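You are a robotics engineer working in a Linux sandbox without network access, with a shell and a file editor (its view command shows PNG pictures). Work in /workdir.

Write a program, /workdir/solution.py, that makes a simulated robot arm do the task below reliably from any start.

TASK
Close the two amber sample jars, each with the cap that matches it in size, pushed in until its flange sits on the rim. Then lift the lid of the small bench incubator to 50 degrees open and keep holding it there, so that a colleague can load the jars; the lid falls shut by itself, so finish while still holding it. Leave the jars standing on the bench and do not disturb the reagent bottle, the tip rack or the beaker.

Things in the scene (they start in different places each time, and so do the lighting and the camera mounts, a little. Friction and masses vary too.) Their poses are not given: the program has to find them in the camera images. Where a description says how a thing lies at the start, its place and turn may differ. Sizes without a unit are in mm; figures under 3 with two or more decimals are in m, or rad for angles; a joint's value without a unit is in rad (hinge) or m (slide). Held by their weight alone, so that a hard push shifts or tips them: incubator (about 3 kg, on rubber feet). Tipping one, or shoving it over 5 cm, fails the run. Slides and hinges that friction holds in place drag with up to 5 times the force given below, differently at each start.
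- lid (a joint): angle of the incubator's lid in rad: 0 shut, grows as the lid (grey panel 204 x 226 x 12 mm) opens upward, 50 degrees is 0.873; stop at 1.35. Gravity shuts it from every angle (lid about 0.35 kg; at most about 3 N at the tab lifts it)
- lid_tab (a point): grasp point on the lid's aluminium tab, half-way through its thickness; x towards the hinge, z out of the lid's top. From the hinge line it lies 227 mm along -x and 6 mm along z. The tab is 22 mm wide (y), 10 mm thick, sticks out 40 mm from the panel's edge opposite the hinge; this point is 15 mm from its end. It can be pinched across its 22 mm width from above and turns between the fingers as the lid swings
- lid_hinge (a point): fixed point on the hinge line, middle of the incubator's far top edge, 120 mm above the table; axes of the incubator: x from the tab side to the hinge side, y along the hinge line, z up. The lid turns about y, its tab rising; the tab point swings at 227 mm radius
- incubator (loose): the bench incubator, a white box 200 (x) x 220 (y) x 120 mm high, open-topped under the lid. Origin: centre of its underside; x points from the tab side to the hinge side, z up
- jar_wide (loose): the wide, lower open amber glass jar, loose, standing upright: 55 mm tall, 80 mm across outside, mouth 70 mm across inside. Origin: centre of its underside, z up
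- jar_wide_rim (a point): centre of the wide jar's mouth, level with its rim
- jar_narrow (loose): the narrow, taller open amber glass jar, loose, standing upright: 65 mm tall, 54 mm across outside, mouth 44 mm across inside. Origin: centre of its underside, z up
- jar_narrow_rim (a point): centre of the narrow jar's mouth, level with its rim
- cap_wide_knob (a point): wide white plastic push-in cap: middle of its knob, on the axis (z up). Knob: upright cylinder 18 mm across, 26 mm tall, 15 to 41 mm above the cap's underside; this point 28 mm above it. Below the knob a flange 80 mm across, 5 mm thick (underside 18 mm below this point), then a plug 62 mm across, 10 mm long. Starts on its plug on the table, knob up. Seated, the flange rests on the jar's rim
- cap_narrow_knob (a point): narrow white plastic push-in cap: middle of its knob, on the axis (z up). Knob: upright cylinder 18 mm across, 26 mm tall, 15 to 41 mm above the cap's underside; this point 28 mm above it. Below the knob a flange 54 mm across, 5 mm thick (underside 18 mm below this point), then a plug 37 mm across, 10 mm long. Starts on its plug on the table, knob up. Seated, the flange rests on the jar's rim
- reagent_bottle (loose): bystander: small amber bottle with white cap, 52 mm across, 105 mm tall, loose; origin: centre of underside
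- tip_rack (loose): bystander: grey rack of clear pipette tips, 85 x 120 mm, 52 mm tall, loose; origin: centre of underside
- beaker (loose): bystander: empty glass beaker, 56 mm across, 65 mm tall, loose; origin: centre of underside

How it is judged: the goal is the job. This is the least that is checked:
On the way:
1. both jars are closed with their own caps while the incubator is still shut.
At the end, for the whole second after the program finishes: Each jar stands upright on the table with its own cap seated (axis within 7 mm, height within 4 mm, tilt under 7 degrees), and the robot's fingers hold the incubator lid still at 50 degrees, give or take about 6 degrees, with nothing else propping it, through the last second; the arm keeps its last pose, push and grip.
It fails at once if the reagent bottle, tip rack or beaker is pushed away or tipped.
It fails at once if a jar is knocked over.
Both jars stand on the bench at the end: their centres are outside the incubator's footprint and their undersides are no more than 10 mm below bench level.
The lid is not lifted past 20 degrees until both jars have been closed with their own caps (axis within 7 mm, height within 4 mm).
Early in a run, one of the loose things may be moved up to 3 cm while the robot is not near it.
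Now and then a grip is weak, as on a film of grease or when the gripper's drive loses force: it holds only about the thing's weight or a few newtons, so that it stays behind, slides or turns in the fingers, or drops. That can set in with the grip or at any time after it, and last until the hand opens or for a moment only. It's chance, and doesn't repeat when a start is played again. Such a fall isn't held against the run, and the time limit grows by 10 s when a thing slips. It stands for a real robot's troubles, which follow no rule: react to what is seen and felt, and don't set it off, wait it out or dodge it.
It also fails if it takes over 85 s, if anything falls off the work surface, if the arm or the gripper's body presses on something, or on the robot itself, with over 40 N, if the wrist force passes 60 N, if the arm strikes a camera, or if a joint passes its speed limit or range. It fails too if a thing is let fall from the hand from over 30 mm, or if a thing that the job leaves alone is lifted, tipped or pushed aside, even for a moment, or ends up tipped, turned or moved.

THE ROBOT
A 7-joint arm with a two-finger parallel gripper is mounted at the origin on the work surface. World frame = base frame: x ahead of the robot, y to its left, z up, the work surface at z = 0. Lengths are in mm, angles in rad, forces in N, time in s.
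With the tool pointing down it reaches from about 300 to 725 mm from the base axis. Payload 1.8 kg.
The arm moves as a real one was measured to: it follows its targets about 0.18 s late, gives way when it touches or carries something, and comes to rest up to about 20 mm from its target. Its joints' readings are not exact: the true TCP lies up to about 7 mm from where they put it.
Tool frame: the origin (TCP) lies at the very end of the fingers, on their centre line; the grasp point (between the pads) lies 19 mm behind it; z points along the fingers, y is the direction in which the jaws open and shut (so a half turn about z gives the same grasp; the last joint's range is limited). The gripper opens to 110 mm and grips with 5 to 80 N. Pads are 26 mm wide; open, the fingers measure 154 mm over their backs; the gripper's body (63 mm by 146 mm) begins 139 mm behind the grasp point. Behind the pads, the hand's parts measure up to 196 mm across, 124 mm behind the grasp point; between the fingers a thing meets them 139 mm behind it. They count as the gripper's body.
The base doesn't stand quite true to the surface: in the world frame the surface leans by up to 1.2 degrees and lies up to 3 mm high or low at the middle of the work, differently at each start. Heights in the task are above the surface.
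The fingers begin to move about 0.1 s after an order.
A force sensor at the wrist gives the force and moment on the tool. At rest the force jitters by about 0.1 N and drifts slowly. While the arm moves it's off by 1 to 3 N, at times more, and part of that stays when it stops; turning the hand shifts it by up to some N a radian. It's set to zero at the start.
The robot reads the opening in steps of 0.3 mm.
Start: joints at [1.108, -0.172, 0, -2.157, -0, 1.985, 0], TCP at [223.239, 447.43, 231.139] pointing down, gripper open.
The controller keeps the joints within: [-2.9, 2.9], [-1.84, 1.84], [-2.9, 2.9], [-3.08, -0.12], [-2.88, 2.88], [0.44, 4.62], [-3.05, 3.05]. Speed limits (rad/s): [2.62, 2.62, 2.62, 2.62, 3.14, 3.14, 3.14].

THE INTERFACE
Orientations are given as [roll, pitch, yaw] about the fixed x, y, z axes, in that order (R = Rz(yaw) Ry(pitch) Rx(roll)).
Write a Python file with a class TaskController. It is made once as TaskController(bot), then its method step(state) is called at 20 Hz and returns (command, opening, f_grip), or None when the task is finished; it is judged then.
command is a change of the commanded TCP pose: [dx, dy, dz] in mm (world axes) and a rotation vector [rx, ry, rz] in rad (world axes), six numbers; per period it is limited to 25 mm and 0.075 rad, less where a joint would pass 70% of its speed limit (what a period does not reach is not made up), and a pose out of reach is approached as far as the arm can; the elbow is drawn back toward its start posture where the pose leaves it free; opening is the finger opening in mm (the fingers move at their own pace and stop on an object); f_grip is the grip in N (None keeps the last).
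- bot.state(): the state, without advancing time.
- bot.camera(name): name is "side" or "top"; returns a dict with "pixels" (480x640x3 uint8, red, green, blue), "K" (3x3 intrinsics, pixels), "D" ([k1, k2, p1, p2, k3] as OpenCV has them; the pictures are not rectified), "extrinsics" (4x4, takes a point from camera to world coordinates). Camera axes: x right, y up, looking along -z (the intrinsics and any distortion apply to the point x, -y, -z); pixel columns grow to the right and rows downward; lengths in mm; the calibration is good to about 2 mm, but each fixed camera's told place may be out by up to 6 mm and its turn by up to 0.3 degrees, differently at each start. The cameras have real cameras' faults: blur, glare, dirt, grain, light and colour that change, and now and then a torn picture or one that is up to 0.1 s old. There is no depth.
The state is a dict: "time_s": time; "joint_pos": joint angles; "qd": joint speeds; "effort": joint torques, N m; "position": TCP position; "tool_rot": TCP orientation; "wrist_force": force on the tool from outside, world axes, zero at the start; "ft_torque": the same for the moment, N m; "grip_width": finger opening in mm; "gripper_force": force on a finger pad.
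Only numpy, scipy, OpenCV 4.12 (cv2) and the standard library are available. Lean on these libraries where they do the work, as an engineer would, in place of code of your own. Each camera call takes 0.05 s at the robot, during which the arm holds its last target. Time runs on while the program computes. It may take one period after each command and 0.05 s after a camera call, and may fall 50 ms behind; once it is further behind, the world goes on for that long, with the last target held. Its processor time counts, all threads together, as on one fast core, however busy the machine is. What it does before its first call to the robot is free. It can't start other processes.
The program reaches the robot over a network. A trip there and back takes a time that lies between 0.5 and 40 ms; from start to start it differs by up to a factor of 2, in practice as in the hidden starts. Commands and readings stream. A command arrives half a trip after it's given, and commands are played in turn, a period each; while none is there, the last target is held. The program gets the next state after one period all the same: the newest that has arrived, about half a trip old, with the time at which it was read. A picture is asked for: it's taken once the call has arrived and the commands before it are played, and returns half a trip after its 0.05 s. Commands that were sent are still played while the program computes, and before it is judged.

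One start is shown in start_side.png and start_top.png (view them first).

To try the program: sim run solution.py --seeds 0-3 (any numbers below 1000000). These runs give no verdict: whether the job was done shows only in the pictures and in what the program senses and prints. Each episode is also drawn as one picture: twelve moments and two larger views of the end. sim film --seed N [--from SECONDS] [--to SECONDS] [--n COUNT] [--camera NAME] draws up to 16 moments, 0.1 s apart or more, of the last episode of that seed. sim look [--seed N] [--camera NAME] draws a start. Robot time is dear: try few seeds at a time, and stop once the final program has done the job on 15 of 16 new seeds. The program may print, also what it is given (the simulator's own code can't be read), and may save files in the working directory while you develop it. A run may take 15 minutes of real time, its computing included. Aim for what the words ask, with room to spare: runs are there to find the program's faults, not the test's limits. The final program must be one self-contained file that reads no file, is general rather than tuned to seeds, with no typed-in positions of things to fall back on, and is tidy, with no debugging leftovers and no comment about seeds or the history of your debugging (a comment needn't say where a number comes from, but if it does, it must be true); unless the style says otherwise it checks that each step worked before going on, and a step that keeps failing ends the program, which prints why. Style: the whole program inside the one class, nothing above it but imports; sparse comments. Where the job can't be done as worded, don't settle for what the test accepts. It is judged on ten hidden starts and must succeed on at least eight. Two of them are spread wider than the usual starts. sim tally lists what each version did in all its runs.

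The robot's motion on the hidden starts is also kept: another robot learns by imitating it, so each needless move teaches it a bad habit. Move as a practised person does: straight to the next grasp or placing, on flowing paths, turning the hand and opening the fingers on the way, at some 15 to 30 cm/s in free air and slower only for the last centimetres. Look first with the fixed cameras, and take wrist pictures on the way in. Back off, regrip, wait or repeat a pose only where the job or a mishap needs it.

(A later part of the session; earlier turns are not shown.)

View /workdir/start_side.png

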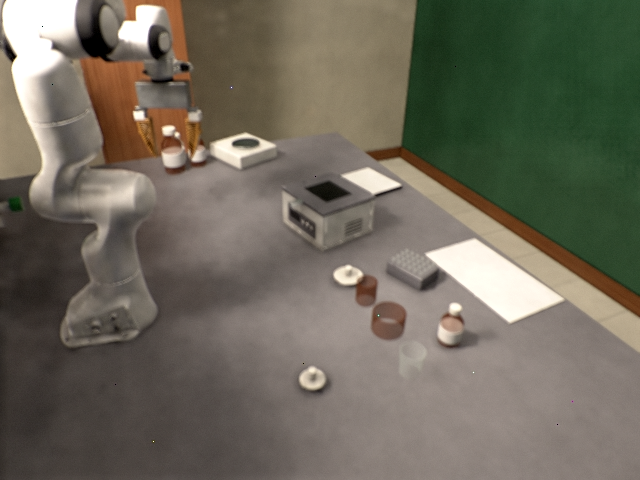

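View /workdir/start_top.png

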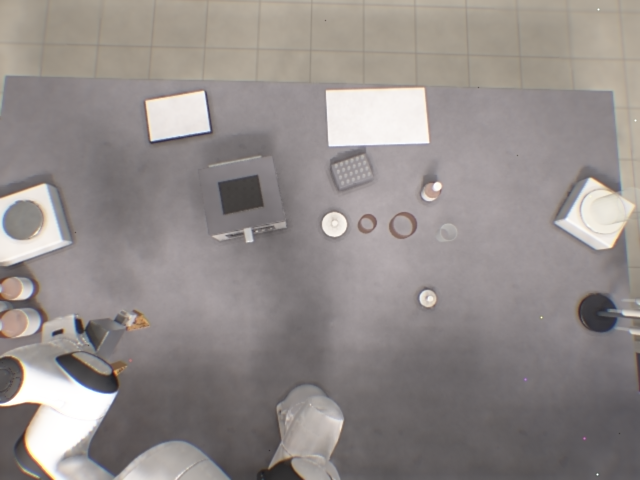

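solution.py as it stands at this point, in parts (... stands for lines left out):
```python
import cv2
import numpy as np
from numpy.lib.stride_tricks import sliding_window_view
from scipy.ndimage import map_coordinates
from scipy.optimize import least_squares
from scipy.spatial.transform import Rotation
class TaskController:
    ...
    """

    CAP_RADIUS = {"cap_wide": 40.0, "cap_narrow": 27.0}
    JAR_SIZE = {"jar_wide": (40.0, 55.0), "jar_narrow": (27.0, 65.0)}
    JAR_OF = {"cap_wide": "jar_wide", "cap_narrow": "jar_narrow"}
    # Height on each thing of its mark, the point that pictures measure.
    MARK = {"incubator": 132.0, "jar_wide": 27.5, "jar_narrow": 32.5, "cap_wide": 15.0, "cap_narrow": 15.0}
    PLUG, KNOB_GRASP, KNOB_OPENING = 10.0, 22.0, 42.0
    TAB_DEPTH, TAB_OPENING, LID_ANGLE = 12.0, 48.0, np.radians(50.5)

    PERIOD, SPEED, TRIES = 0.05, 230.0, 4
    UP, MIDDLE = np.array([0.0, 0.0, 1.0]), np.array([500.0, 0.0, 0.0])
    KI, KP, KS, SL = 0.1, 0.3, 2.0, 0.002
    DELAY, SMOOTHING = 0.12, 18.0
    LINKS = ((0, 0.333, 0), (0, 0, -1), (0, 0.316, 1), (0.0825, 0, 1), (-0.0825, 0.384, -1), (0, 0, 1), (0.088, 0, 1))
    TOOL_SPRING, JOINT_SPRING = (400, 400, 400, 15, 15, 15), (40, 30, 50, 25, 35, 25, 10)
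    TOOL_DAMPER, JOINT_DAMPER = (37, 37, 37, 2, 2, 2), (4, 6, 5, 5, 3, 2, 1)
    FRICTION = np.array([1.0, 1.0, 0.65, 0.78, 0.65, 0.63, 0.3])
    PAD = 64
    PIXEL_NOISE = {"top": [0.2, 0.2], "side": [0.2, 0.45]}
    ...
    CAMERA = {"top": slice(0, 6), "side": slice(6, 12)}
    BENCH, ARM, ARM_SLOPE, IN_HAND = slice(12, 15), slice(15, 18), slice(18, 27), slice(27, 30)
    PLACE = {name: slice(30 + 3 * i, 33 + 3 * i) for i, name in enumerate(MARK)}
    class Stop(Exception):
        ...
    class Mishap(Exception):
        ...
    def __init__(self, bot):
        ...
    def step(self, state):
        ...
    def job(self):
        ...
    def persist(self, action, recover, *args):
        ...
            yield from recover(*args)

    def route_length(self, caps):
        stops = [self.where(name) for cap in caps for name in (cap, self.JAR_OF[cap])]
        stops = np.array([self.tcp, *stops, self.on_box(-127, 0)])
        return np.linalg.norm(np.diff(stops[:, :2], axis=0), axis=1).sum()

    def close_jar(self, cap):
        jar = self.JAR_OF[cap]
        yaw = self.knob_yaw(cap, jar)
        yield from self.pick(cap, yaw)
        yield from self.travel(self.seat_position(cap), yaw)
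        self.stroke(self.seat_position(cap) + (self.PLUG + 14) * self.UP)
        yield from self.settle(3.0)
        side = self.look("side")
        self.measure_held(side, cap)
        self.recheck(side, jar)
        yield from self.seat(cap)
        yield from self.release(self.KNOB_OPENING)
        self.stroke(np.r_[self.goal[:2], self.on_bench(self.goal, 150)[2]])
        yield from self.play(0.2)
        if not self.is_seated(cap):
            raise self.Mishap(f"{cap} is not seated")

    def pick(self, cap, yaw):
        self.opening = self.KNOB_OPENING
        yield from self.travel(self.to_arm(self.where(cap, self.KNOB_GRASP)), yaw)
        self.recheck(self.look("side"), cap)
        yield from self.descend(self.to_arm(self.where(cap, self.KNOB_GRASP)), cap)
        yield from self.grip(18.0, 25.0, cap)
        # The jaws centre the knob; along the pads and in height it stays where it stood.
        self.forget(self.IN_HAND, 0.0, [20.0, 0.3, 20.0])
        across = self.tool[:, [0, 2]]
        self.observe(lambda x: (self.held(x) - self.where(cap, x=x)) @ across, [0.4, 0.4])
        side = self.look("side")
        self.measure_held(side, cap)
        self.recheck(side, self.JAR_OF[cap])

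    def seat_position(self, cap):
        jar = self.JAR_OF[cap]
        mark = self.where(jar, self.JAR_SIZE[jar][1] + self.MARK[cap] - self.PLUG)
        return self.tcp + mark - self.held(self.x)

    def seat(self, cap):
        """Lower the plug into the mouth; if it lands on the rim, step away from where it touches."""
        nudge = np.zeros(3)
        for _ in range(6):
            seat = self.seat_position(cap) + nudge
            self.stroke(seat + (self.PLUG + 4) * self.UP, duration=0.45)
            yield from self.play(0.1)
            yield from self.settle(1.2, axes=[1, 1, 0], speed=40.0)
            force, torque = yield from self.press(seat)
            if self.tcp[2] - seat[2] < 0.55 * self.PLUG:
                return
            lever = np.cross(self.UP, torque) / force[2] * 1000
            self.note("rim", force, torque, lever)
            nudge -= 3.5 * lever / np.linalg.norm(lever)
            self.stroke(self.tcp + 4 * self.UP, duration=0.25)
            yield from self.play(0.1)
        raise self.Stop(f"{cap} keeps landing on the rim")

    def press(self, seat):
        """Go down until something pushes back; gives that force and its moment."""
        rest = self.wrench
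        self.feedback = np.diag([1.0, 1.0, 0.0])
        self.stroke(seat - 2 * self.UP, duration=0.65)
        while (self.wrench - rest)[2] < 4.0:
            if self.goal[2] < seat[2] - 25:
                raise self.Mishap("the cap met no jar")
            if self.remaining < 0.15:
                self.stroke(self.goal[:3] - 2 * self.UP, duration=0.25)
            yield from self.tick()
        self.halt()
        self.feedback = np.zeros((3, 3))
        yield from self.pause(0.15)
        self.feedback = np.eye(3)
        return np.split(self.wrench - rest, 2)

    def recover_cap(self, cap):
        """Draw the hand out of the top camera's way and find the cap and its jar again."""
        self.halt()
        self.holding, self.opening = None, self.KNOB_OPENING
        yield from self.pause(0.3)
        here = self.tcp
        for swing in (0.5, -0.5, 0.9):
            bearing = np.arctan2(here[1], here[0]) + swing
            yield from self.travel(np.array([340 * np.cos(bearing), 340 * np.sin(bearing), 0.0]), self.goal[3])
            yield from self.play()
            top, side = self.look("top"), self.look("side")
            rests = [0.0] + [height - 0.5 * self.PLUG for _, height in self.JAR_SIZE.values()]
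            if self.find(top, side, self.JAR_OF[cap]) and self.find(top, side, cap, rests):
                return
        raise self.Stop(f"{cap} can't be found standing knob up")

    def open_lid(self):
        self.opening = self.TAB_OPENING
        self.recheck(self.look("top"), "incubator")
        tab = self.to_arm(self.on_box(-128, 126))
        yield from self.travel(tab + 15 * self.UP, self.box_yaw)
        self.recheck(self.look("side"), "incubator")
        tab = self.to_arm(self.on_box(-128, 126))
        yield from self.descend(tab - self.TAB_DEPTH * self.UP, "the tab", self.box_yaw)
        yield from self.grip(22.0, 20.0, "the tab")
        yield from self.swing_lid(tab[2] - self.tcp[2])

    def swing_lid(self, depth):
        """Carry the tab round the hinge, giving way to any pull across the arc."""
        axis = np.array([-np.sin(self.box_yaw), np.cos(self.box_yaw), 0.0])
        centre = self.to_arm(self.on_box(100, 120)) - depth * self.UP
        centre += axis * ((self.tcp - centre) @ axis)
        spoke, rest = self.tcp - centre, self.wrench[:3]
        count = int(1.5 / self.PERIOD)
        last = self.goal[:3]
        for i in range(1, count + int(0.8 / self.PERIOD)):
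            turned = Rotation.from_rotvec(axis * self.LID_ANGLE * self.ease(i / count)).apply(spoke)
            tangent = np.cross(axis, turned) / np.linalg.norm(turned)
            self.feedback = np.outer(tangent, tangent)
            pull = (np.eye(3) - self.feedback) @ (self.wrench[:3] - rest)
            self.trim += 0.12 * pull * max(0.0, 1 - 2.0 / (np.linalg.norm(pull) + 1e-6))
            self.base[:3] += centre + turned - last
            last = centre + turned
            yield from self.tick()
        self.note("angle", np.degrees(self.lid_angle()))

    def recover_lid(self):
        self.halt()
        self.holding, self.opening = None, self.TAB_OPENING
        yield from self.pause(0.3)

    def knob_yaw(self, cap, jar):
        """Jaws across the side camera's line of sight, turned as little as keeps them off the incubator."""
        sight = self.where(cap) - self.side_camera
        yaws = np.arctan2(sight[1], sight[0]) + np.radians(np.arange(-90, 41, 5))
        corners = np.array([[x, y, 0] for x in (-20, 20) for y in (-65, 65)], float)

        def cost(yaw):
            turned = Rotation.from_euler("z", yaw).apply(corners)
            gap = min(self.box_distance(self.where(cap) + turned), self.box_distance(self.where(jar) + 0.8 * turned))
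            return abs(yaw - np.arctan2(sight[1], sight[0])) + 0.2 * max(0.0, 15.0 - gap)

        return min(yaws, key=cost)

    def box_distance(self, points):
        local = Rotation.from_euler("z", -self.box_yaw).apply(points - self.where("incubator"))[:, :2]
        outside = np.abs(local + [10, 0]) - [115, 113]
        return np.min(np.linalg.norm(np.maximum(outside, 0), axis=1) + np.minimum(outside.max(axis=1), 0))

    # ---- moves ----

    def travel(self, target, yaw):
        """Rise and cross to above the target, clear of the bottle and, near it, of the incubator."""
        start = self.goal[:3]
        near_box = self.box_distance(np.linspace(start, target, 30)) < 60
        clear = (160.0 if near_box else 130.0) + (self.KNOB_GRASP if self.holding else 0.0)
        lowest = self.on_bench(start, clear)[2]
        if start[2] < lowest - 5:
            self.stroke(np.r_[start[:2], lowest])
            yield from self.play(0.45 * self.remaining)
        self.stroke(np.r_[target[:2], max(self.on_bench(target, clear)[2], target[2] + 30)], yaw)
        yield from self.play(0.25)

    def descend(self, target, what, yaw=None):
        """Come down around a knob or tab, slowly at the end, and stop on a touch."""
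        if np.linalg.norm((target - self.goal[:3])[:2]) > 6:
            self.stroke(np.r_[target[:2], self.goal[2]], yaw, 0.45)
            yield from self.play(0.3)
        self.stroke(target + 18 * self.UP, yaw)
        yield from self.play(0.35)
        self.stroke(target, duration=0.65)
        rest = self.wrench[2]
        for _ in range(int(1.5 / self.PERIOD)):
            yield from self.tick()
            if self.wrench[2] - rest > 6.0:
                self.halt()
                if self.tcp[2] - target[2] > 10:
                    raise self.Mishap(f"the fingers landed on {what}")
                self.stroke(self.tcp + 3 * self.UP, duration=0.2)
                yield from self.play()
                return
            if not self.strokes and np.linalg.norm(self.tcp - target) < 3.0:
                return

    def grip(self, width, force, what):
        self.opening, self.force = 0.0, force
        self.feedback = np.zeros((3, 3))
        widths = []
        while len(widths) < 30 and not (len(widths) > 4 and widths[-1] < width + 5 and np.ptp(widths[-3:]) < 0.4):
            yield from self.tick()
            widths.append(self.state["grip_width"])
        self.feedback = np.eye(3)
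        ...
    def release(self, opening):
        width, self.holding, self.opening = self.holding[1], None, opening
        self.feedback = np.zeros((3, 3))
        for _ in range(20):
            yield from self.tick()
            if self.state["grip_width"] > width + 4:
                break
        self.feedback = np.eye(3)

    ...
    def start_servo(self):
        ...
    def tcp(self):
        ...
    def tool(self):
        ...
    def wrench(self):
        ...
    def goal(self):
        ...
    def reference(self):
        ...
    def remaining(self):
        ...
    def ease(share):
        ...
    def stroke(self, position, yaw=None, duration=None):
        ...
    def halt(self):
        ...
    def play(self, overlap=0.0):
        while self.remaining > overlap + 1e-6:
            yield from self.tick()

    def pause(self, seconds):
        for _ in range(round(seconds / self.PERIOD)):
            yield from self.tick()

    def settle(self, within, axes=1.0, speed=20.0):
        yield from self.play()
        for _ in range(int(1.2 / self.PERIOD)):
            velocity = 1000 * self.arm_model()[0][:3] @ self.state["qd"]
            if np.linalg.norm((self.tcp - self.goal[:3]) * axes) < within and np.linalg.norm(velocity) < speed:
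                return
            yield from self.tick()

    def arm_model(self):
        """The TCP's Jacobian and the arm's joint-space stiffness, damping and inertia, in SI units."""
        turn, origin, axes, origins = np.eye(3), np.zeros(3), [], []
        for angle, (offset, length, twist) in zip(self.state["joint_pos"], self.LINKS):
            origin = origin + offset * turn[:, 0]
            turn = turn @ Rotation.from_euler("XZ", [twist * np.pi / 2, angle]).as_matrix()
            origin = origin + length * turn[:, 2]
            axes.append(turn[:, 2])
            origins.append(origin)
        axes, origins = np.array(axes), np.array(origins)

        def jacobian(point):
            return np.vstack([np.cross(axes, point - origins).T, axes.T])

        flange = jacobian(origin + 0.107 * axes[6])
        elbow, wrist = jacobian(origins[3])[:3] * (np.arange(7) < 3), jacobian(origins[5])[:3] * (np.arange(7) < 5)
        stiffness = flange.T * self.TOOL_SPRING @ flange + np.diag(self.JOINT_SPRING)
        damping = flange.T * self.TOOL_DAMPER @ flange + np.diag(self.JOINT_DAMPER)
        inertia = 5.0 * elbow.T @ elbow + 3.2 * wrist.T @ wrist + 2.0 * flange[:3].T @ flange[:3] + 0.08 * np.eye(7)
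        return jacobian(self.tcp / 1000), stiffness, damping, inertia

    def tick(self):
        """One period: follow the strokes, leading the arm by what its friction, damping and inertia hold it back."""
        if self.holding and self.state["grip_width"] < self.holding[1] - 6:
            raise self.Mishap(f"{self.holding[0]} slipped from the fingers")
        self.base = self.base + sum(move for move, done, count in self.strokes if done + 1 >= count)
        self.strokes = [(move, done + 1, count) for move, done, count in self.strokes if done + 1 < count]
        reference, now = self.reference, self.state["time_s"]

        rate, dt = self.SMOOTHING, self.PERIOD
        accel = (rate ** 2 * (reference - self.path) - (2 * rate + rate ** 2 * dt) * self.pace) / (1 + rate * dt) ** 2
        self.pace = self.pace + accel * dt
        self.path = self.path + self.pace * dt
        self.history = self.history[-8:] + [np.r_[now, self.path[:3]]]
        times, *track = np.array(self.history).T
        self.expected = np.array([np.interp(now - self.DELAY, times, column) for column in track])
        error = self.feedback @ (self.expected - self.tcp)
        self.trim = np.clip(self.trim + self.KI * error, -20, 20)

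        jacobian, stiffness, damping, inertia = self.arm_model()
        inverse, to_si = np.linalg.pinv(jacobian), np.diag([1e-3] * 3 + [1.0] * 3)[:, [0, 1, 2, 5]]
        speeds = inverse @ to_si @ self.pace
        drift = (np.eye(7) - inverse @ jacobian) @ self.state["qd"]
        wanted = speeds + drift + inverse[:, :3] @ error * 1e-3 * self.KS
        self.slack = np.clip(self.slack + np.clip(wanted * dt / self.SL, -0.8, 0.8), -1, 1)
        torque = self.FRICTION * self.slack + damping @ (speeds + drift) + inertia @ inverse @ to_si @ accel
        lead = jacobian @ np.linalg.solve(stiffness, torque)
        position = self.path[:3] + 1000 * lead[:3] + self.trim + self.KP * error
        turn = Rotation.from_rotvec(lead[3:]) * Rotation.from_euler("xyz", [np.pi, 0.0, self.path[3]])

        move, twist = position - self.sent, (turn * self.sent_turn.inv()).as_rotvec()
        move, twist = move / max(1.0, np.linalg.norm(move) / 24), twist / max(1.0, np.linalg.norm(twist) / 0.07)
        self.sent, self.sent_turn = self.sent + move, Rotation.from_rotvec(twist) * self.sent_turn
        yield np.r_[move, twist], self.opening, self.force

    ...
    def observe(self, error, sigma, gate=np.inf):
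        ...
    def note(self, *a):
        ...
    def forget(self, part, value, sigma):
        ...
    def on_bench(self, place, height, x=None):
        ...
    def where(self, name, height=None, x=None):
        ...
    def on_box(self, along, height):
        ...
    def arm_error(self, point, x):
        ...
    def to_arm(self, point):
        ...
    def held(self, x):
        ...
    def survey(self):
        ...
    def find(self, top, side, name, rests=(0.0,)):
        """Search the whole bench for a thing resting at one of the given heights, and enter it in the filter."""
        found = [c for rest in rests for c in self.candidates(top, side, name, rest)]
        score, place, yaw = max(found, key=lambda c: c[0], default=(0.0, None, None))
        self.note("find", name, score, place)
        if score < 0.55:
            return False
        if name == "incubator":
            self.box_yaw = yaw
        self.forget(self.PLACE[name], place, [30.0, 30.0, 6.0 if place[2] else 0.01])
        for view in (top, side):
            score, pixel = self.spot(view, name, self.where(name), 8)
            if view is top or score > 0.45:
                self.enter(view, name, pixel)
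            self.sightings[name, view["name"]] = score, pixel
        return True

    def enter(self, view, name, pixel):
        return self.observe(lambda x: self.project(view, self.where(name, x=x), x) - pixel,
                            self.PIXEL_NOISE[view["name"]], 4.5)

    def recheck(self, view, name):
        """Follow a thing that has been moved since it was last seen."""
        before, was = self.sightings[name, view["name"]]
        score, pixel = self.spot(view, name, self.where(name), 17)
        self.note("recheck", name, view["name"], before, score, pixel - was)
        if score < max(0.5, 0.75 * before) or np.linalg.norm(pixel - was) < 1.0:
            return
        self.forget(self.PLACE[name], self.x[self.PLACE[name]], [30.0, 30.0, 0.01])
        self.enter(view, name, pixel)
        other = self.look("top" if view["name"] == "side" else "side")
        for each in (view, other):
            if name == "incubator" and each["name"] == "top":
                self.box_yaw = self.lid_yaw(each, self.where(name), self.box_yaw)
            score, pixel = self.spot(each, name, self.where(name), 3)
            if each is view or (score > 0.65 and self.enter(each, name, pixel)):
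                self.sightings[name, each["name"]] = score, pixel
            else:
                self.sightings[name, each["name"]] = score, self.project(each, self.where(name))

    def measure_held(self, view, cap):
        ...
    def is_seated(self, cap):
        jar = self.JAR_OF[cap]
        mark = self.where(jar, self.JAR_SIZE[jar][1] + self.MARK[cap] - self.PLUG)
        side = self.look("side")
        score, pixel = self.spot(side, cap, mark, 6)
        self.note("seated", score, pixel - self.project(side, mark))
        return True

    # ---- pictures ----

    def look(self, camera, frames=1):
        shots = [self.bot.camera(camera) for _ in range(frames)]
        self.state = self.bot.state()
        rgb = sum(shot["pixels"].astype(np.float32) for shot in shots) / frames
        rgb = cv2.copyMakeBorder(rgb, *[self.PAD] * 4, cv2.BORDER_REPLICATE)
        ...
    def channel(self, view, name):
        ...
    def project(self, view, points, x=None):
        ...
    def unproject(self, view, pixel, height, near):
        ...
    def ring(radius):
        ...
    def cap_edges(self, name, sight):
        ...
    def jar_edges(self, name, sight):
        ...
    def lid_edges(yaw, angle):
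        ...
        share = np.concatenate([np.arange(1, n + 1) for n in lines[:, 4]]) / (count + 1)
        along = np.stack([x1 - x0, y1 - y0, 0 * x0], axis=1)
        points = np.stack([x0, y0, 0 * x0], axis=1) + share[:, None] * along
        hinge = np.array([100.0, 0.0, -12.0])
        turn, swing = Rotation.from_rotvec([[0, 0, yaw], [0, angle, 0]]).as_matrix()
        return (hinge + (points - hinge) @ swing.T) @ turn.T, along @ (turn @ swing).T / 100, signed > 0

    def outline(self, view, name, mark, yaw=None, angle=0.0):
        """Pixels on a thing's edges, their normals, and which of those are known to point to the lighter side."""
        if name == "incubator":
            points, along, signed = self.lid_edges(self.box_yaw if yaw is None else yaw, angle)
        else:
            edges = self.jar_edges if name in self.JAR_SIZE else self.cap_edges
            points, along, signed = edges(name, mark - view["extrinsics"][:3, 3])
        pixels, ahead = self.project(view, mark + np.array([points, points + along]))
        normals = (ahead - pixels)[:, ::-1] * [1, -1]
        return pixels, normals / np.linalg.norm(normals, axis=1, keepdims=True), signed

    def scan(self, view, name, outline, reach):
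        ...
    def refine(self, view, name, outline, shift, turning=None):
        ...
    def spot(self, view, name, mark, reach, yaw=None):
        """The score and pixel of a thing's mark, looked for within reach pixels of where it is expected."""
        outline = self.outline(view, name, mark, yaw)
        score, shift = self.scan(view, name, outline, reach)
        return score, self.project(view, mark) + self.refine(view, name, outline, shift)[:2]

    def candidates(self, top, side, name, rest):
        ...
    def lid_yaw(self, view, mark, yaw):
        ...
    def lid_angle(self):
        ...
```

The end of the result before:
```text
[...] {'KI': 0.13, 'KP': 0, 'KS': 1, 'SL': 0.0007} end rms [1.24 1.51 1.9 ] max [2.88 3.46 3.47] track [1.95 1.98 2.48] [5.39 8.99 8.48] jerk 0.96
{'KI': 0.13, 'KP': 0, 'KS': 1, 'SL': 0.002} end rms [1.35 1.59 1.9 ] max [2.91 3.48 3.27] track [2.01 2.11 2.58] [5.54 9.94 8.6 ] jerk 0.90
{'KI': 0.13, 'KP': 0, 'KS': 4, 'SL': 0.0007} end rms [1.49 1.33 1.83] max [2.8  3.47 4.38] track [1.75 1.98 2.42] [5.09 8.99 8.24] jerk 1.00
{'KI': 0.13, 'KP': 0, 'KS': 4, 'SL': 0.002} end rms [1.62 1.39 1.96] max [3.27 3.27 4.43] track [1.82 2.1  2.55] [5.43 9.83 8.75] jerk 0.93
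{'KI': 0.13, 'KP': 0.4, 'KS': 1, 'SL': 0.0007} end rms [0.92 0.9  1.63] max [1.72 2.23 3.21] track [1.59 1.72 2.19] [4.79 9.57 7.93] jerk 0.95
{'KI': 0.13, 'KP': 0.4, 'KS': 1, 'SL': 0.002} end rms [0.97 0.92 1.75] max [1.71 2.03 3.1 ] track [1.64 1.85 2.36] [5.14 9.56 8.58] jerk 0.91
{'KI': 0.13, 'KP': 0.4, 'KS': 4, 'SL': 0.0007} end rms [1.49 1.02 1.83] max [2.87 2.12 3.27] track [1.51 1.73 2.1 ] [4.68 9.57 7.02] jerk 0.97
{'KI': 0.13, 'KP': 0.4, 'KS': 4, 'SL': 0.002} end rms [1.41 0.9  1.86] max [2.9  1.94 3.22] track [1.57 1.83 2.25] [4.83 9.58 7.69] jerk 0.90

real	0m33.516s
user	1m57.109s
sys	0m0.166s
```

```bash
cd /workdir; python3 - <<'E'
s=open('solution.py').read()
def rep(a,b,new):
    global s
    i=s.index(a);j=s.index(b,i);s=s[:i]+new+s[j:]
s=s.replace("    KI, KP, KS, SL = 0.1, 0.3, 2.0, 0.002\n","").replace("self.KI *","0.06 *").replace("self.KP *","0.4 *").replace("1e-3 * self.KS","2e-3").replace("self.SL","0.0012")
s=s.replace("10.0, 22.0, 42.0","10.0, 21.0, 42.0").replace("np.radians(50.5)","np.radians(50.5)\n    SENSOR_TO_TCP = 0.241")
rep("    def close_jar(","    def knob_yaw(",'''    def close_jar(self, cap):
        jar = self.JAR_OF[cap]
        if not self.holding:
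            yield from self.pick(cap, self.knob_yaw(cap, jar))
        yield from self.travel(self.seat_position(cap))
        self.stroke(self.seat_position(cap) + (self.PLUG + 12) * self.UP)
        yield from self.settle()
        side = self.look("side")
        self.measure_held(side, cap)
        self.recheck(side, jar)
        yield from self.seat(cap)
        yield from self.release(self.KNOB_OPENING)
        self.stroke(self.on_bench(self.goal, 140) * self.UP + self.goal[:3] * [1, 1, 0])
        yield from self.play(0.15)
        if not self.is_seated(cap):
            raise self.Mishap(f"{cap} is not seated")

    def pick(self, cap, yaw):
        self.opening = self.KNOB_OPENING
        yield from self.travel(self.to_arm(self.where(cap, self.KNOB_GRASP)), yaw)
        self.recheck(self.look("side"), cap)
        touched = yield from self.descend(self.to_arm(self.where(cap, self.KNOB_GRASP)), cap)
        if touched is not None:
            self.observe(lambda x: (touched + self.arm_error(touched, x) - self.where(cap, x=x))[2:], [1.5], 3.0)
        yield from self.grip(18.0, 25.0, cap)
        # The jaws centre the knob; along the pads and in height it stays where it stood.
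        self.forget(self.IN_HAND, 0.0, [20.0, 0.3, 20.0])
        across = self.tool[:, [0, 2]]
        self.observe(lambda x: (self.held(x) - self.where(cap, x=x)) @ across, [0.4, 0.4])
        side = self.look("side")
        self.measure_held(side, cap)
        self.recheck(side, self.JAR_OF[cap])

    def seated_mark(self, cap):
        jar = self.JAR_OF[cap]
        return self.where(jar, self.JAR_SIZE[jar][1] + self.MARK[cap] - self.PLUG)

    def seat_position(self, cap):
        return self.tcp + self.seated_mark(cap) - self.held(self.x)

    def seat(self, cap):
        """Lower the plug into the mouth; if it lands on the rim, step away from where it touches."""
        seat = self.seat_position(cap)
        for _ in range(5):
            if np.linalg.norm((seat - self.tcp)[:2]) > 2.5:
                self.stroke(seat + (self.PLUG + 6) * self.UP, duration=0.4)
                yield from self.settle()
            rest = yield from self.press(seat)
            self.note("pressed", self.tcp - seat, self.wrench - rest)
            if self.tcp[2] - seat[2] < 0.55 * self.PLUG:
                return
            loads = []
            for _ in range(5):
                yield from self.tick()
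                loads.append(self.wrench - rest)
            force, moment = np.split(np.mean(loads, axis=0), 2)
            lever = np.cross(self.UP, moment - np.cross(self.SENSOR_TO_TCP * self.tool[:, 2], force))
            self.note("rim", force, moment, 1000 * lever / force[2])
            seat = np.r_[(self.tcp - 4.0 * lever / np.linalg.norm(lever))[:2], seat[2]]
            self.feedback = np.eye(3)
            self.stroke(self.tcp + 6 * self.UP, duration=0.3)
            yield from self.play(0.1)
        raise self.Mishap(f"{cap} keeps landing on the rim")

    def press(self, seat):
        """Go down until something pushes back; gives the wrench felt before that."""
        rest = self.wrench
        self.feedback = np.diag([1.0, 1.0, 0.0])
        self.stroke(np.r_[seat[:2], self.goal[2]], duration=0.3)
        self.stroke(seat - 5 * self.UP, duration=0.3 + 0.022 * (self.goal[2] - seat[2]))
        while (self.wrench - rest)[2] < 4.0:
            if self.tcp[2] < seat[2] - 18 or self.goal[2] < seat[2] - 35:
                raise self.Mishap("the cap met no jar")
            if self.remaining < 0.15:
                self.stroke(self.goal[:3] - 2 * self.UP, duration=0.25)
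            yield from self.tick()
        self.halt()
        self.feedback = np.zeros((3, 3))
        yield from self.pause(0.1)
        return rest

    def recover_cap(self, cap):
        """Find the cap and its jar again, drawing the hand out of the top camera's way if need be."""
        self.halt()
        self.feedback = np.eye(3)
        if not self.holding:
            self.opening = self.KNOB_OPENING
            yield from self.pause(0.2)
            if np.linalg.norm((self.tcp - self.where(cap))[:2]) < 30:
                self.stroke(np.r_[self.goal[:2], max(self.goal[2], self.where(cap, 90)[2])])
                yield from self.play()
                if self.spot(self.look("side"), cap, self.where(cap), 10)[0] > 0.62:
                    return
        bearing = np.arctan2(self.tcp[1], self.tcp[0])
        rests = [0.0] + [height - 0.5 * self.PLUG for _, height in self.JAR_SIZE.values()]
        for swing in (0.6, -0.6):
            yield from self.travel(330 * np.array([np.cos(bearing + swing), np.sin(bearing + swing), 0.0]))
            yield from self.play()
            top, side = self.look("top"), self.look("side")
            if self.holding and self.find(top, side, self.JAR_OF[cap]):
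                return
            if not self.holding and self.find(top, side, cap, rests):
                return
        raise self.Stop(f"{self.JAR_OF[cap] if self.holding else cap} can't be found standing upright")

    def open_lid(self):
        self.opening = self.TAB_OPENING
        self.recheck(self.look("top"), "incubator")
        yield from self.travel(self.to_arm(self.on_box(-128, 140)), self.box_yaw)
        self.recheck(self.look("side"), "incubator")
        tab = self.to_arm(self.on_box(-128, 126))
        yield from self.descend(tab - self.TAB_DEPTH * self.UP, "the tab", self.box_yaw)
        yield from self.grip(22.0, 15.0, "the tab")
        yield from self.swing_lid(tab[2] - self.tcp[2])

    def swing_lid(self, depth):
        """Carry the tab round the hinge, giving way to any pull across the arc."""
        axis = np.array([-np.sin(self.box_yaw), np.cos(self.box_yaw), 0.0])
        centre = self.to_arm(self.on_box(100, 120)) - depth * self.UP
        centre += axis * ((self.tcp - centre) @ axis)
        spoke, rest = self.tcp - centre, self.wrench[:3]
        count, last, steady = round(1.5 / self.PERIOD), spoke, 0
        for i in range(1, 3 * count):
            turned = Rotation.from_rotvec(axis * self.LID_ANGLE * self.ease(i / count)).apply(spoke)
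            self.base[:3] += turned - last
            last = turned
            tangent = np.cross(axis, turned) / np.linalg.norm(turned)
            self.feedback = np.outer(tangent, tangent)
            pull = (np.eye(3) - self.feedback) @ (self.wrench[:3] - rest)
            self.trim += 0.12 * pull * max(0.0, 1 - 2.0 / (np.linalg.norm(pull) + 1e-6))
            yield from self.tick()
            short = (centre + turned - self.tcp) @ tangent
            steady = steady + 1 if i > count and abs(short) < 5.0 else 0
            if steady == 8:
                self.note("short", short, depth, self.state["gripper_force"], self.wrench - np.r_[rest, 0, 0, 0])
                self.note("angle", np.degrees(self.lid_angle()))
                return
        raise self.Stop("the lid won't come up to its angle")

    def recover_lid(self):
        """Come back over the shut lid with open fingers."""
        self.halt()
        self.feedback, self.opening = np.eye(3), self.TAB_OPENING
        yield from self.pause(0.3)

''')
s=s.replace("def travel(self, target, yaw):","def travel(self, target, yaw=None):")
s=s.replace("yield from self.play(0.45 * self.remaining)","yield from self.play(0.4 * self.remaining)")
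rep("    def descend(","    def grip(",'''    def descend(self, target, what, yaw=None):
        """Come down around a knob or tab, slowly at the end; gives the place of a touch, if there is one."""
        if np.linalg.norm((target - self.goal[:3])[:2]) > 6:
            self.stroke(np.r_[target[:2], self.goal[2]], yaw, 0.45)
            yield from self.play(0.3)
        self.stroke(target + 16 * self.UP, yaw)
        yield from self.play(0.3)
        self.stroke(target, duration=0.6)
        rest = self.wrench[2]
        for _ in range(round(1.5 / self.PERIOD)):
            yield from self.tick()
            if self.wrench[2] - rest > 5.0:
                touched = self.tcp
                self.note("touch", touched - target)
                self.halt()
                if touched[2] - target[2] > 11:
                    raise self.Mishap(f"the fingers landed on {what}")
                self.stroke(touched + 3 * self.UP, duration=0.2)
                yield from self.play()
                return touched
            if not self.strokes and np.linalg.norm(self.tcp - target) < 4.0:
                return None

''')
s=s.replace('''        width, self.holding, self.opening = self.holding[1], None, opening
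''','''        width, self.holding, self.opening = self.holding[1], None, opening
        self.stroke(self.tcp, duration=0.15)
''')
s=s.replace('''            raise self.Mishap(f"{self.holding[0]} slipped from the fingers")''','''            what, self.holding = self.holding[0], None
            raise self.Mishap(f"{what} slipped from the fingers")''')
rep("    def settle(","    def arm_model(",'''    def settle(self):
        yield from self.play()
        for _ in range(round(0.8 / self.PERIOD)):
            before = self.tcp
            yield from self.tick()
            if np.linalg.norm(self.tcp - self.goal[:3]) < 4.0 and np.linalg.norm(self.tcp - before) < 0.8:
                return

''')
s=s.replace('''            self.sightings[name, view["name"]] = score, pixel
        return True''','''            self.sightings[name, view["name"]] = view
        return True''')
rep("    def recheck(","    # ---- pictures",'''    def compare(self, view, name, mark, reach):
        """Score, earlier score and pixel of a thing, less the bias the same edges had when it was last located."""
        earlier, before, bias = self.sightings[name, view["name"]], 0.8, 0.0
        seen = self.unhidden(view, name, mark)
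        score, pixel = self.spot(view, name, mark, reach, seen=seen)
        if earlier and seen.sum() > 8:
            before, bias = self.spot(earlier, name, self.where(name), 1, seen=seen)
            bias = bias - self.project(earlier, self.where(name))
        return score, before, pixel - bias

    def recheck(self, view, name):
        """Follow a thing that has been moved since it was last located."""
        score, before, pixel = self.compare(view, name, self.where(name), 17)
        shift = pixel - self.project(view, self.where(name))
        self.note("recheck", name, view["name"], before, score, shift)
        if score < max(0.5, 0.8 * before) or np.linalg.norm(shift) < 1.0:
            return
        self.forget(self.PLACE[name], self.x[self.PLACE[name]], [30.0, 30.0, 0.01])
        self.enter(view, name, pixel)
        other = self.look("top" if view["name"] == "side" else "side")
        if name == "incubator" and view["name"] == "top":
            self.box_yaw = self.lid_yaw(view, self.where(name), self.box_yaw)
        score, pixel = self.spot(other, name, self.where(name), 3)
        self.sightings[name, view["name"]] = view
        self.sightings[name, other["name"]] = other if score > 0.7 and self.enter(other, name, pixel) else None

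    def measure_held(self, view, cap):
        score, before, pixel = self.compare(view, cap, self.held(self.x), 7)
        self.note("held", before, score)

        def miss(x):
            return self.project(view, self.held(x), x) - pixel

        if score > 0.45 and not self.observe(miss, [0.3, 0.8], 3.5) and score > 0.6:
            # It has slid in the fingers.
            self.cov[self.IN_HAND, self.IN_HAND] += np.diag([4.0, 0.0, 64.0])
            self.observe(miss, [0.3, 0.8], 3.5)

    def is_seated(self, cap):
        side, mark = self.look("side"), self.seated_mark(cap)
        score, pixel = self.spot(side, cap, mark, 6)
        off = pixel - self.project(side, mark)
        self.note("seated", score, off)
        return score > 0.4 and np.all(np.abs(off) < [2.5, 2.0])

    def unhidden(self, view, name, mark):
        """Which of a thing's edge points the camera sees past the fingers and a cap between them."""
        eye = view["extrinsics"][:3, 3]
        points = mark + self.edges(name, mark - eye)[0]
        rays = (eye - points) / (eye - points)[:, 2:]
        probes = points[:, None] + np.arange(0.0, 120.0, 3.0)[:, None] * rays[:, None]
        x, y, z = np.moveaxis((probes - self.tcp) @ self.tool, 2, 0)
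        hidden = (z < 4) & (np.abs(x) < 17) & (np.abs(y) < self.state["grip_width"] / 2 + 8 - 0.35 * z)
        if self.holding and self.holding[0] != name:
            offset = probes - self.held(self.x)
            within = np.linalg.norm(offset[..., :2], axis=2) < self.CAP_RADIUS[self.holding[0]] + 3
            hidden |= within & (offset[..., 2] > -18) & (offset[..., 2] < 3)
        return ~hidden.any(axis=1)

''')
rep("    def outline(","        pixels, ahead",'''    def edges(self, name, sight, yaw=None, angle=0.0):
        """Edge points about a thing's mark, their directions, and which edges have a known lighter side."""
        if name == "incubator":
            return self.lid_edges(self.box_yaw if yaw is None else yaw, angle)
        return self.jar_edges(name, sight) if name in self.JAR_SIZE else self.cap_edges(name, sight)

    def outline(self, view, name, mark, yaw=None, angle=0.0):
        """The edges as pixels, with normals towards the lighter side."""
        points, along, signed = self.edges(name, mark - view["extrinsics"][:3, 3], yaw, angle)
''')
rep("    def spot(","        score, shift = self.scan",'''    def spot(self, view, name, mark, reach, yaw=None, seen=slice(None)):
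        """The score and pixel of a thing's mark, looked for within reach pixels of where it is expected."""
        outline = [part[seen] for part in self.outline(view, name, mark, yaw)]
        if outline[2].sum() <= 8:
            return 0.0, self.project(view, mark)
''')
open('solution.py','w').write(s)
E
cat > ft_tail.py <<'E'
B2=TaskController
class TaskController(B2):
    def job(s):
        s.start_servo(); yield from s.ft()
    def ft(s):
        s.opening=0
        s.stroke([330,-100,160],1.1); yield from s.play(.3)
        s.stroke([330,-100,25]); yield from s.settle(); yield from s.pause(.3)
        rest=yield from s.press(np.array([330,-100,0.]))
        s.stroke(s.goal[:3]-[0,0,5]); yield from s.pause(.6); print(s.wrench-rest)
        for d in ([8,0,0],[-16,0,0],[8,8,0],[0,-16,0]):
            s.stroke(s.goal[:3]+d); yield from s.pause(.7); w=[]
            for i in range(4):
                yield from s.tick(); w.append(s.wrench-rest)
            print(np.round(np.mean(w,0),3).tolist(),s.tool[:,2].round(3).tolist())
E
cat solution.py dbg_tail.py ft_tail.py > ft.py; cat solution.py dbg_tail.py > dbg.py; sim run ft.py --seeds 0; sim run dbg.py --seeds 1-2
```

```text
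seed 0: ran (10.25 s)
  peaks (forces smoothed over 0.04 s; joint_speed as a share of its limit): {'wrist_N': 28.09, 'joint_speed': 0.27}
  printed:
    id 20215829
    [-6.25 -0.44 16.53 -0.14  2.21  0.06]
    [-11.628, 0.324, 21.738, 0.139, 4.123, 0.097] [-0.004, 0.016, -1.0]
    [-0.626, 0.735, 9.531, 0.152, 0.179, 0.009] [0.024, 0.009, -1.0]
    [-9.029, -3.096, 19.821, -1.133, 3.171, 0.029] [0.015, 0.004, -1.0]
    [-5.048, 5.002, 15.321, 1.728, 1.75, 0.053] [0.016, 0.014, -1.0]
seed 0 drawn, picture: /workdir/pics/film_27_0.png
1 run
seed 1: ran (67.5 s, 0.99 s of it while the program computed)
  peaks (forces smoothed over 0.04 s; joint_speed as a share of its limit): {'wrist_N': 8.24, 'joint_speed': 0.4}
  printed:
    id 20224952
    0.21 find incubator 0.82 [592.38 271.12   0.  ]
    0.21 obs [-0.9  -0.18] 0.09
    0.21 obs [-3.57 -2.72] 2.27
    0.21 find jar_wide 0.89 [ 640.16 -268.38    0.  ]
    0.21 obs [0.06 0.37] 0.04
    0.21 obs [-0.66 -1.4 ] 0.83
    0.21 find jar_narrow 0.84 [680.13  19.85   0.  ]
    0.21 obs [-0.08  0.36] 0.04
    0.21 obs [ 0.23 -0.31] 0.82
    0.21 find cap_wide 0.91 [ 523.19 -265.63    0.  ]
    0.21 obs [0.32 0.16] 0.04
    0.21 obs [-0.05 -0.02] 0.11
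    0.21 find cap_narrow 0.84 [549.97 -88.24   0.  ]
    0.21 obs [-0.14 -0.06] 0.02
    0.21 obs [0.05 0.18] 0.35
    4.45 recheck cap_wide side 0.88 0.87 [ 0.04 -0.05]
    5.85 obs [ 1.5  -7.85] 0.39
    5.91 held 0.89 0.83
    5.91 obs [3.25 0.41] 1.96
    5.91 recheck jar_wide side 0.87 0.85 [ 0.02 -0.07]
    8.21 held 0.89 0.86
    8.21 obs [0.6  0.32] 1.2
    8.21 recheck jar_wide side 0.91 0.89 [ 0.02 -0.05]
    9.61 pressed [ 0.03  0.18 -0.63] [-0.93  0.34  3.87  0.08  0.25 -0.  ]
    10.31 seated 0.77 [-0.12  0.09]
    11.31 recheck cap_narrow side 0.71 0.71 [0.03 0.05]
    12.71 obs [ 0.37 -8.52] 0.42
    12.77 held 0.87 0.71
    12.77 obs [0.05 0.05] 0.13
    12.77 recheck jar_narrow side 0.67 0.72 [ 0.09 -4.96]
    12.77 obs [-0.09  4.96] 0.9
    15.17 held 0.87 0.88
    15.17 obs [ 1.02 -0.88] 2.29
    15.17 recheck jar_narrow side 0.52 0.8 [0.21 1.59]
    15.17 obs [-0.21 -1.59] 0.3
    16.48 pressed [0.91 0.52 8.6 ] [-0.29  0.26  5.09 -0.08  0.21 -0.01]
    16.73 rim [-0.58  0.49  5.41] [ 0.05  0.33 -0.  ] [-35.02 -11.73   0.  ]
    18.18 pressed [0.95 0.8  8.48] [-0.76 -0.02  6.5   0.07  0.42  0.01]
    18.43 rim [-0.85 -0.18  6.32] [ 0.04  0.44 -0.  ] [-36.95  13.86   0.  ]
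    19.77 pressed [0.87 0.79 8.47] [-1.14 -0.14  4.77  0.05  0.31  0.01]
    20.02 rim [-1.45  0.01  4.77] [0.04 0.36 0.01] [-1.91  8.54  0.  ]
    21.43 pressed [0.41 0.38 8.46] [-0.34  0.8   5.81  0.13  0.35 -0.01]
    21.68 rim [-0.45  0.72  5.74] [ 0.07  0.35 -0.01] [-42.38 -18.76   0.  ]
    23.02 pressed [0.91 0.61 8.4 ] [-0.66  0.38  4.28  0.03  0.27  0.01]
    23.27 rim [-0.86  0.37  4.44] [0.   0.31 0.01] [-24.19 -18.86   0.  ]
    Trying again: cap_narrow keeps landing on the rim.
    26.43 find jar_narrow 0.84 [686.72  19.71   0.  ]
    26.43 obs [-0.16  0.36] 0.04
    26.43 obs [ 0.05 -0.27] 0.52
    29.49 held 0.87 0.86
    29.49 obs [ 0.31 -0.55] 1.05
    29.49 recheck jar_narrow side 0.72 0.77 [-0.03 -4.29]
    29.49 obs [0.03 4.29] 0.78
    30.85 pressed [0.86 1.04 8.59] [-1.07 -0.14  7.45  0.05  0.47  0.01]
    31.10 rim [-0.99 -0.14  7.7 ] [ 0.06  0.51 -0.  ] [-35.13  10.05   0.  ]
    32.45 pressed [0.79 0.38 8.6 ] [-0.66  0.05  4.38  0.01  0.25  0.01]
    32.70 rim [-0.98 -0.23  5.05] [0.04 0.35 0.  ] [-22.91  17.46   0.  ]
    34.05 pressed [0.9  0.36 8.55] [-0.08 -0.47  4.06 -0.    0.26 -0.01]
    34.30 rim [-0.34 -0.28  4.6 ] [ 0.05  0.34 -0.01] [-56.38  24.35   0.  ]
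    35.60 pressed [1.05 0.23 8.46] [-1.   -0.08  3.86 -0.    0.25 -0.01]
    35.85 rim [-1.14  0.16  4.13] [ 0.05  0.33 -0.  ] [-13.34   0.54   0.  ]
    37.15 pressed [0.7  0.12 8.25] [-0.65  0.09  5.14 -0.05  0.35 -0.  ]
    37.40 rim [-0.53  0.19  4.68] [ 0.04  0.35 -0.02] [-47.46  -2.47   0.  ]
    Trying again: cap_narrow keeps landing on the rim.
    40.60 find jar_narrow 0.84 [690.03  19.66   0.  ]
    40.60 obs [-0.04 -0.38] 0.04
    40.60 obs [ 0.12 -0.07] 0.39
    43.67 held 0.87 0.87
    43.67 obs [ 0.09 -0.46] 0.59
    43.67 recheck jar_narrow side 0.71 0.79 [ 0.03 -4.7 ]
    43.67 obs [-0.03  4.7 ] 0.85
    45.03 pressed [0.91 0.82 8.41] [-0.63 -0.55  6.74 -0.03  0.41 -0.02]
    45.28 rim [-0.9  -0.41  7.39] [-0.    0.47 -0.02] [-35.36  11.67   0.  ]
    46.63 pressed [0.73 0.44 8.42] [-1.01 -0.67  4.   -0.02  0.27 -0.01]
    46.88 rim [-1.16 -0.51  4.89] [ 0.04  0.36 -0.01] [-17.11  32.68   0.  ]
    48.28 pressed [1.22 0.69 8.35] [-0.3  -0.21  4.45  0.02  0.24 -0.01]
    48.53 rim [-0.71 -0.02  5.17] [ 0.1   0.34 -0.  ] [-33.61  19.16   0.  ]
    49.88 pressed [0.93 0.27 8.3 ] [-0.63  0.23  4.59  0.03  0.24 -0.01]
    50.13 rim [-0.83  0.15  4.88] [ 0.08  0.32 -0.  ] [-25.63   7.2    0.  ]
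    51.43 pressed [0.76 0.06 8.11] [-1.35 -0.2   4.99 -0.05  0.31  0.01]
    51.68 rim [-1.19 -0.12  4.39] [ 0.05  0.33 -0.  ] [-9.67 17.22  0.  ]
    Trying again: cap_narrow keeps landing on the rim.
    54.88 find jar_narrow 0.84 [690.03  19.67   0.  ]
    54.88 obs [ 0.18 -0.06] 0.02
    54.88 obs [ 0.06 -0.1 ] 0.27
    57.95 held 0.87 0.86
    57.95 obs [ 0.18 -0.49] 0.78
    57.95 recheck jar_narrow side 0.7 0.79 [ 0.02 -3.86]
    57.95 obs [-0.02  3.86] 0.7
    59.30 pressed [0.71 1.4  8.33] [-1.45  0.63  6.68  0.1   0.48  0.01]
    59.55 rim [-1.41  0.57  6.85] [0.09 0.5  0.  ] [-24.14  -8.67   0.  ]
    60.90 pressed [0.75 0.27 8.32] [-0.7   0.34  4.41 -0.03  0.26  0.  ]
    61.15 rim [-0.99  0.24  5.13] [ 0.02  0.37 -0.  ] [-26.61  -8.8    0.  ]
    62.55 pressed [1.21 0.41 8.1 ] [-0.75  0.05  6.89  0.08  0.4   0.01]
    62.80 rim [-0.8   0.07  6.48] [ 0.06  0.42 -0.01] [-35.05   4.8    0.  ]
    64.15 pressed [0.7  0.08 8.02] [-0.69  0.31  5.04 -0.01  0.27 -0.01]
    64.40 rim [-0.7  -0.    4.99] [ 0.04  0.37 -0.02] [-40.76   7.08   0.  ]
    65.75 pressed [0.5  0.31 7.88] [-0.75  0.25  5.67  0.01  0.34 -0.  ]
    66.00 rim [-0.84 -0.07  5.09] [0.02 0.35 0.  ] [-29.45   6.4    0.  ]
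    Stopped: after 4 tries, cap_narrow keeps landing on the rim
seed 2: ran (23.03 s, 0.83 s of it while the program computed)
  peaks (forces smoothed over 0.04 s; joint_speed as a share of its limit): {'wrist_N': 7.95, 'joint_speed': 0.32}
  printed:
    id 20225103
    0.21 find incubator 0.81 [525.78 346.22   0.  ]
    0.21 obs [-0.27 -0.26] 0.04
    0.21 obs [1.45 1.53] 1.07
    0.21 find jar_wide 0.85 [ 556.93 -208.      0.  ]
    0.21 obs [-0.16 -0.04] 0.02
    0.21 obs [ 0.08 -0.31] 0.23
    0.21 find jar_narrow 0.85 [571.    25.07   0.  ]
    0.21 obs [-0.05 -1.82] 0.19
    0.21 obs [0.2  0.36] 0.83
    0.21 find cap_wide 0.88 [451.06 -59.33   0.  ]
    0.21 obs [-0.31  0.39] 0.05
    0.21 obs [-0.3  -0.48] 1.03
    0.21 find cap_narrow 0.85 [ 410.   -312.73    0.  ]
    0.21 obs [-0.46 -0.39] 0.06
    0.21 obs [-0.4  -0.73] 1.12
    3.60 recheck cap_wide side 0.84 0.83 [ 0.01 -0.  ]
    5.00 obs [-0.63 -6.75] 0.33
    5.05 held 0.86 0.82
    5.05 obs [0.14 0.24] 0.3
    5.05 recheck jar_wide side 0.86 0.85 [-0.03 -0.  ]
    7.66 held 0.86 0.81
    7.66 obs [-0.26  0.56] 0.75
    7.66 recheck jar_wide side 0.9 0.89 [ 0.   -0.04]
    8.96 pressed [ 0.67 -0.1  -0.21] [-0.93  0.12  2.81  0.04  0.23 -0.01]
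    9.66 seated 0.85 [-0.09 -0.55]
    10.56 recheck cap_narrow side 0.8 0.79 [-1.17 -9.09]
    10.56 obs [1.17 9.09] 0.92
    12.17 obs [-0.   -7.93] 0.39
    12.22 held 0.84 0.8
    12.22 obs [-0.39  0.01] 0.69
    12.22 recheck jar_narrow side 0.87 0.35 [ 6.24 -1.79]
    15.22 held 0.84 0.66
    15.22 obs [ 0.11 -0.19] 0.31
    15.22 recheck jar_narrow side 0.9 0.89 [-0.01  0.01]
    16.07 pressed [ 0.05 -0.11  0.88] [-0.03 -0.2   3.71  0.    0.1   0.01]
    16.73 seated 0.62 [-0.44  0.29]
    16.77 recheck incubator top 0.81 0.78 [-0.03 -0.02]
    18.43 recheck incubator side 0.8 0.78 [0.11 0.07]
    21.58 short 3.25 11.05 15.0 [-0.78 -1.89 -3.   -0.81  0.47  0.01]
    21.68 lid [0.39 0.3 ] [48 16] [0.04 0.22]
    21.68 angle 52.0
    Both jars are closed and the lid is held open.
seed 1 drawn, picture: /workdir/pics/film_29_1.png
seed 2 drawn, picture: /workdir/pics/film_29_2.png
2 run
```

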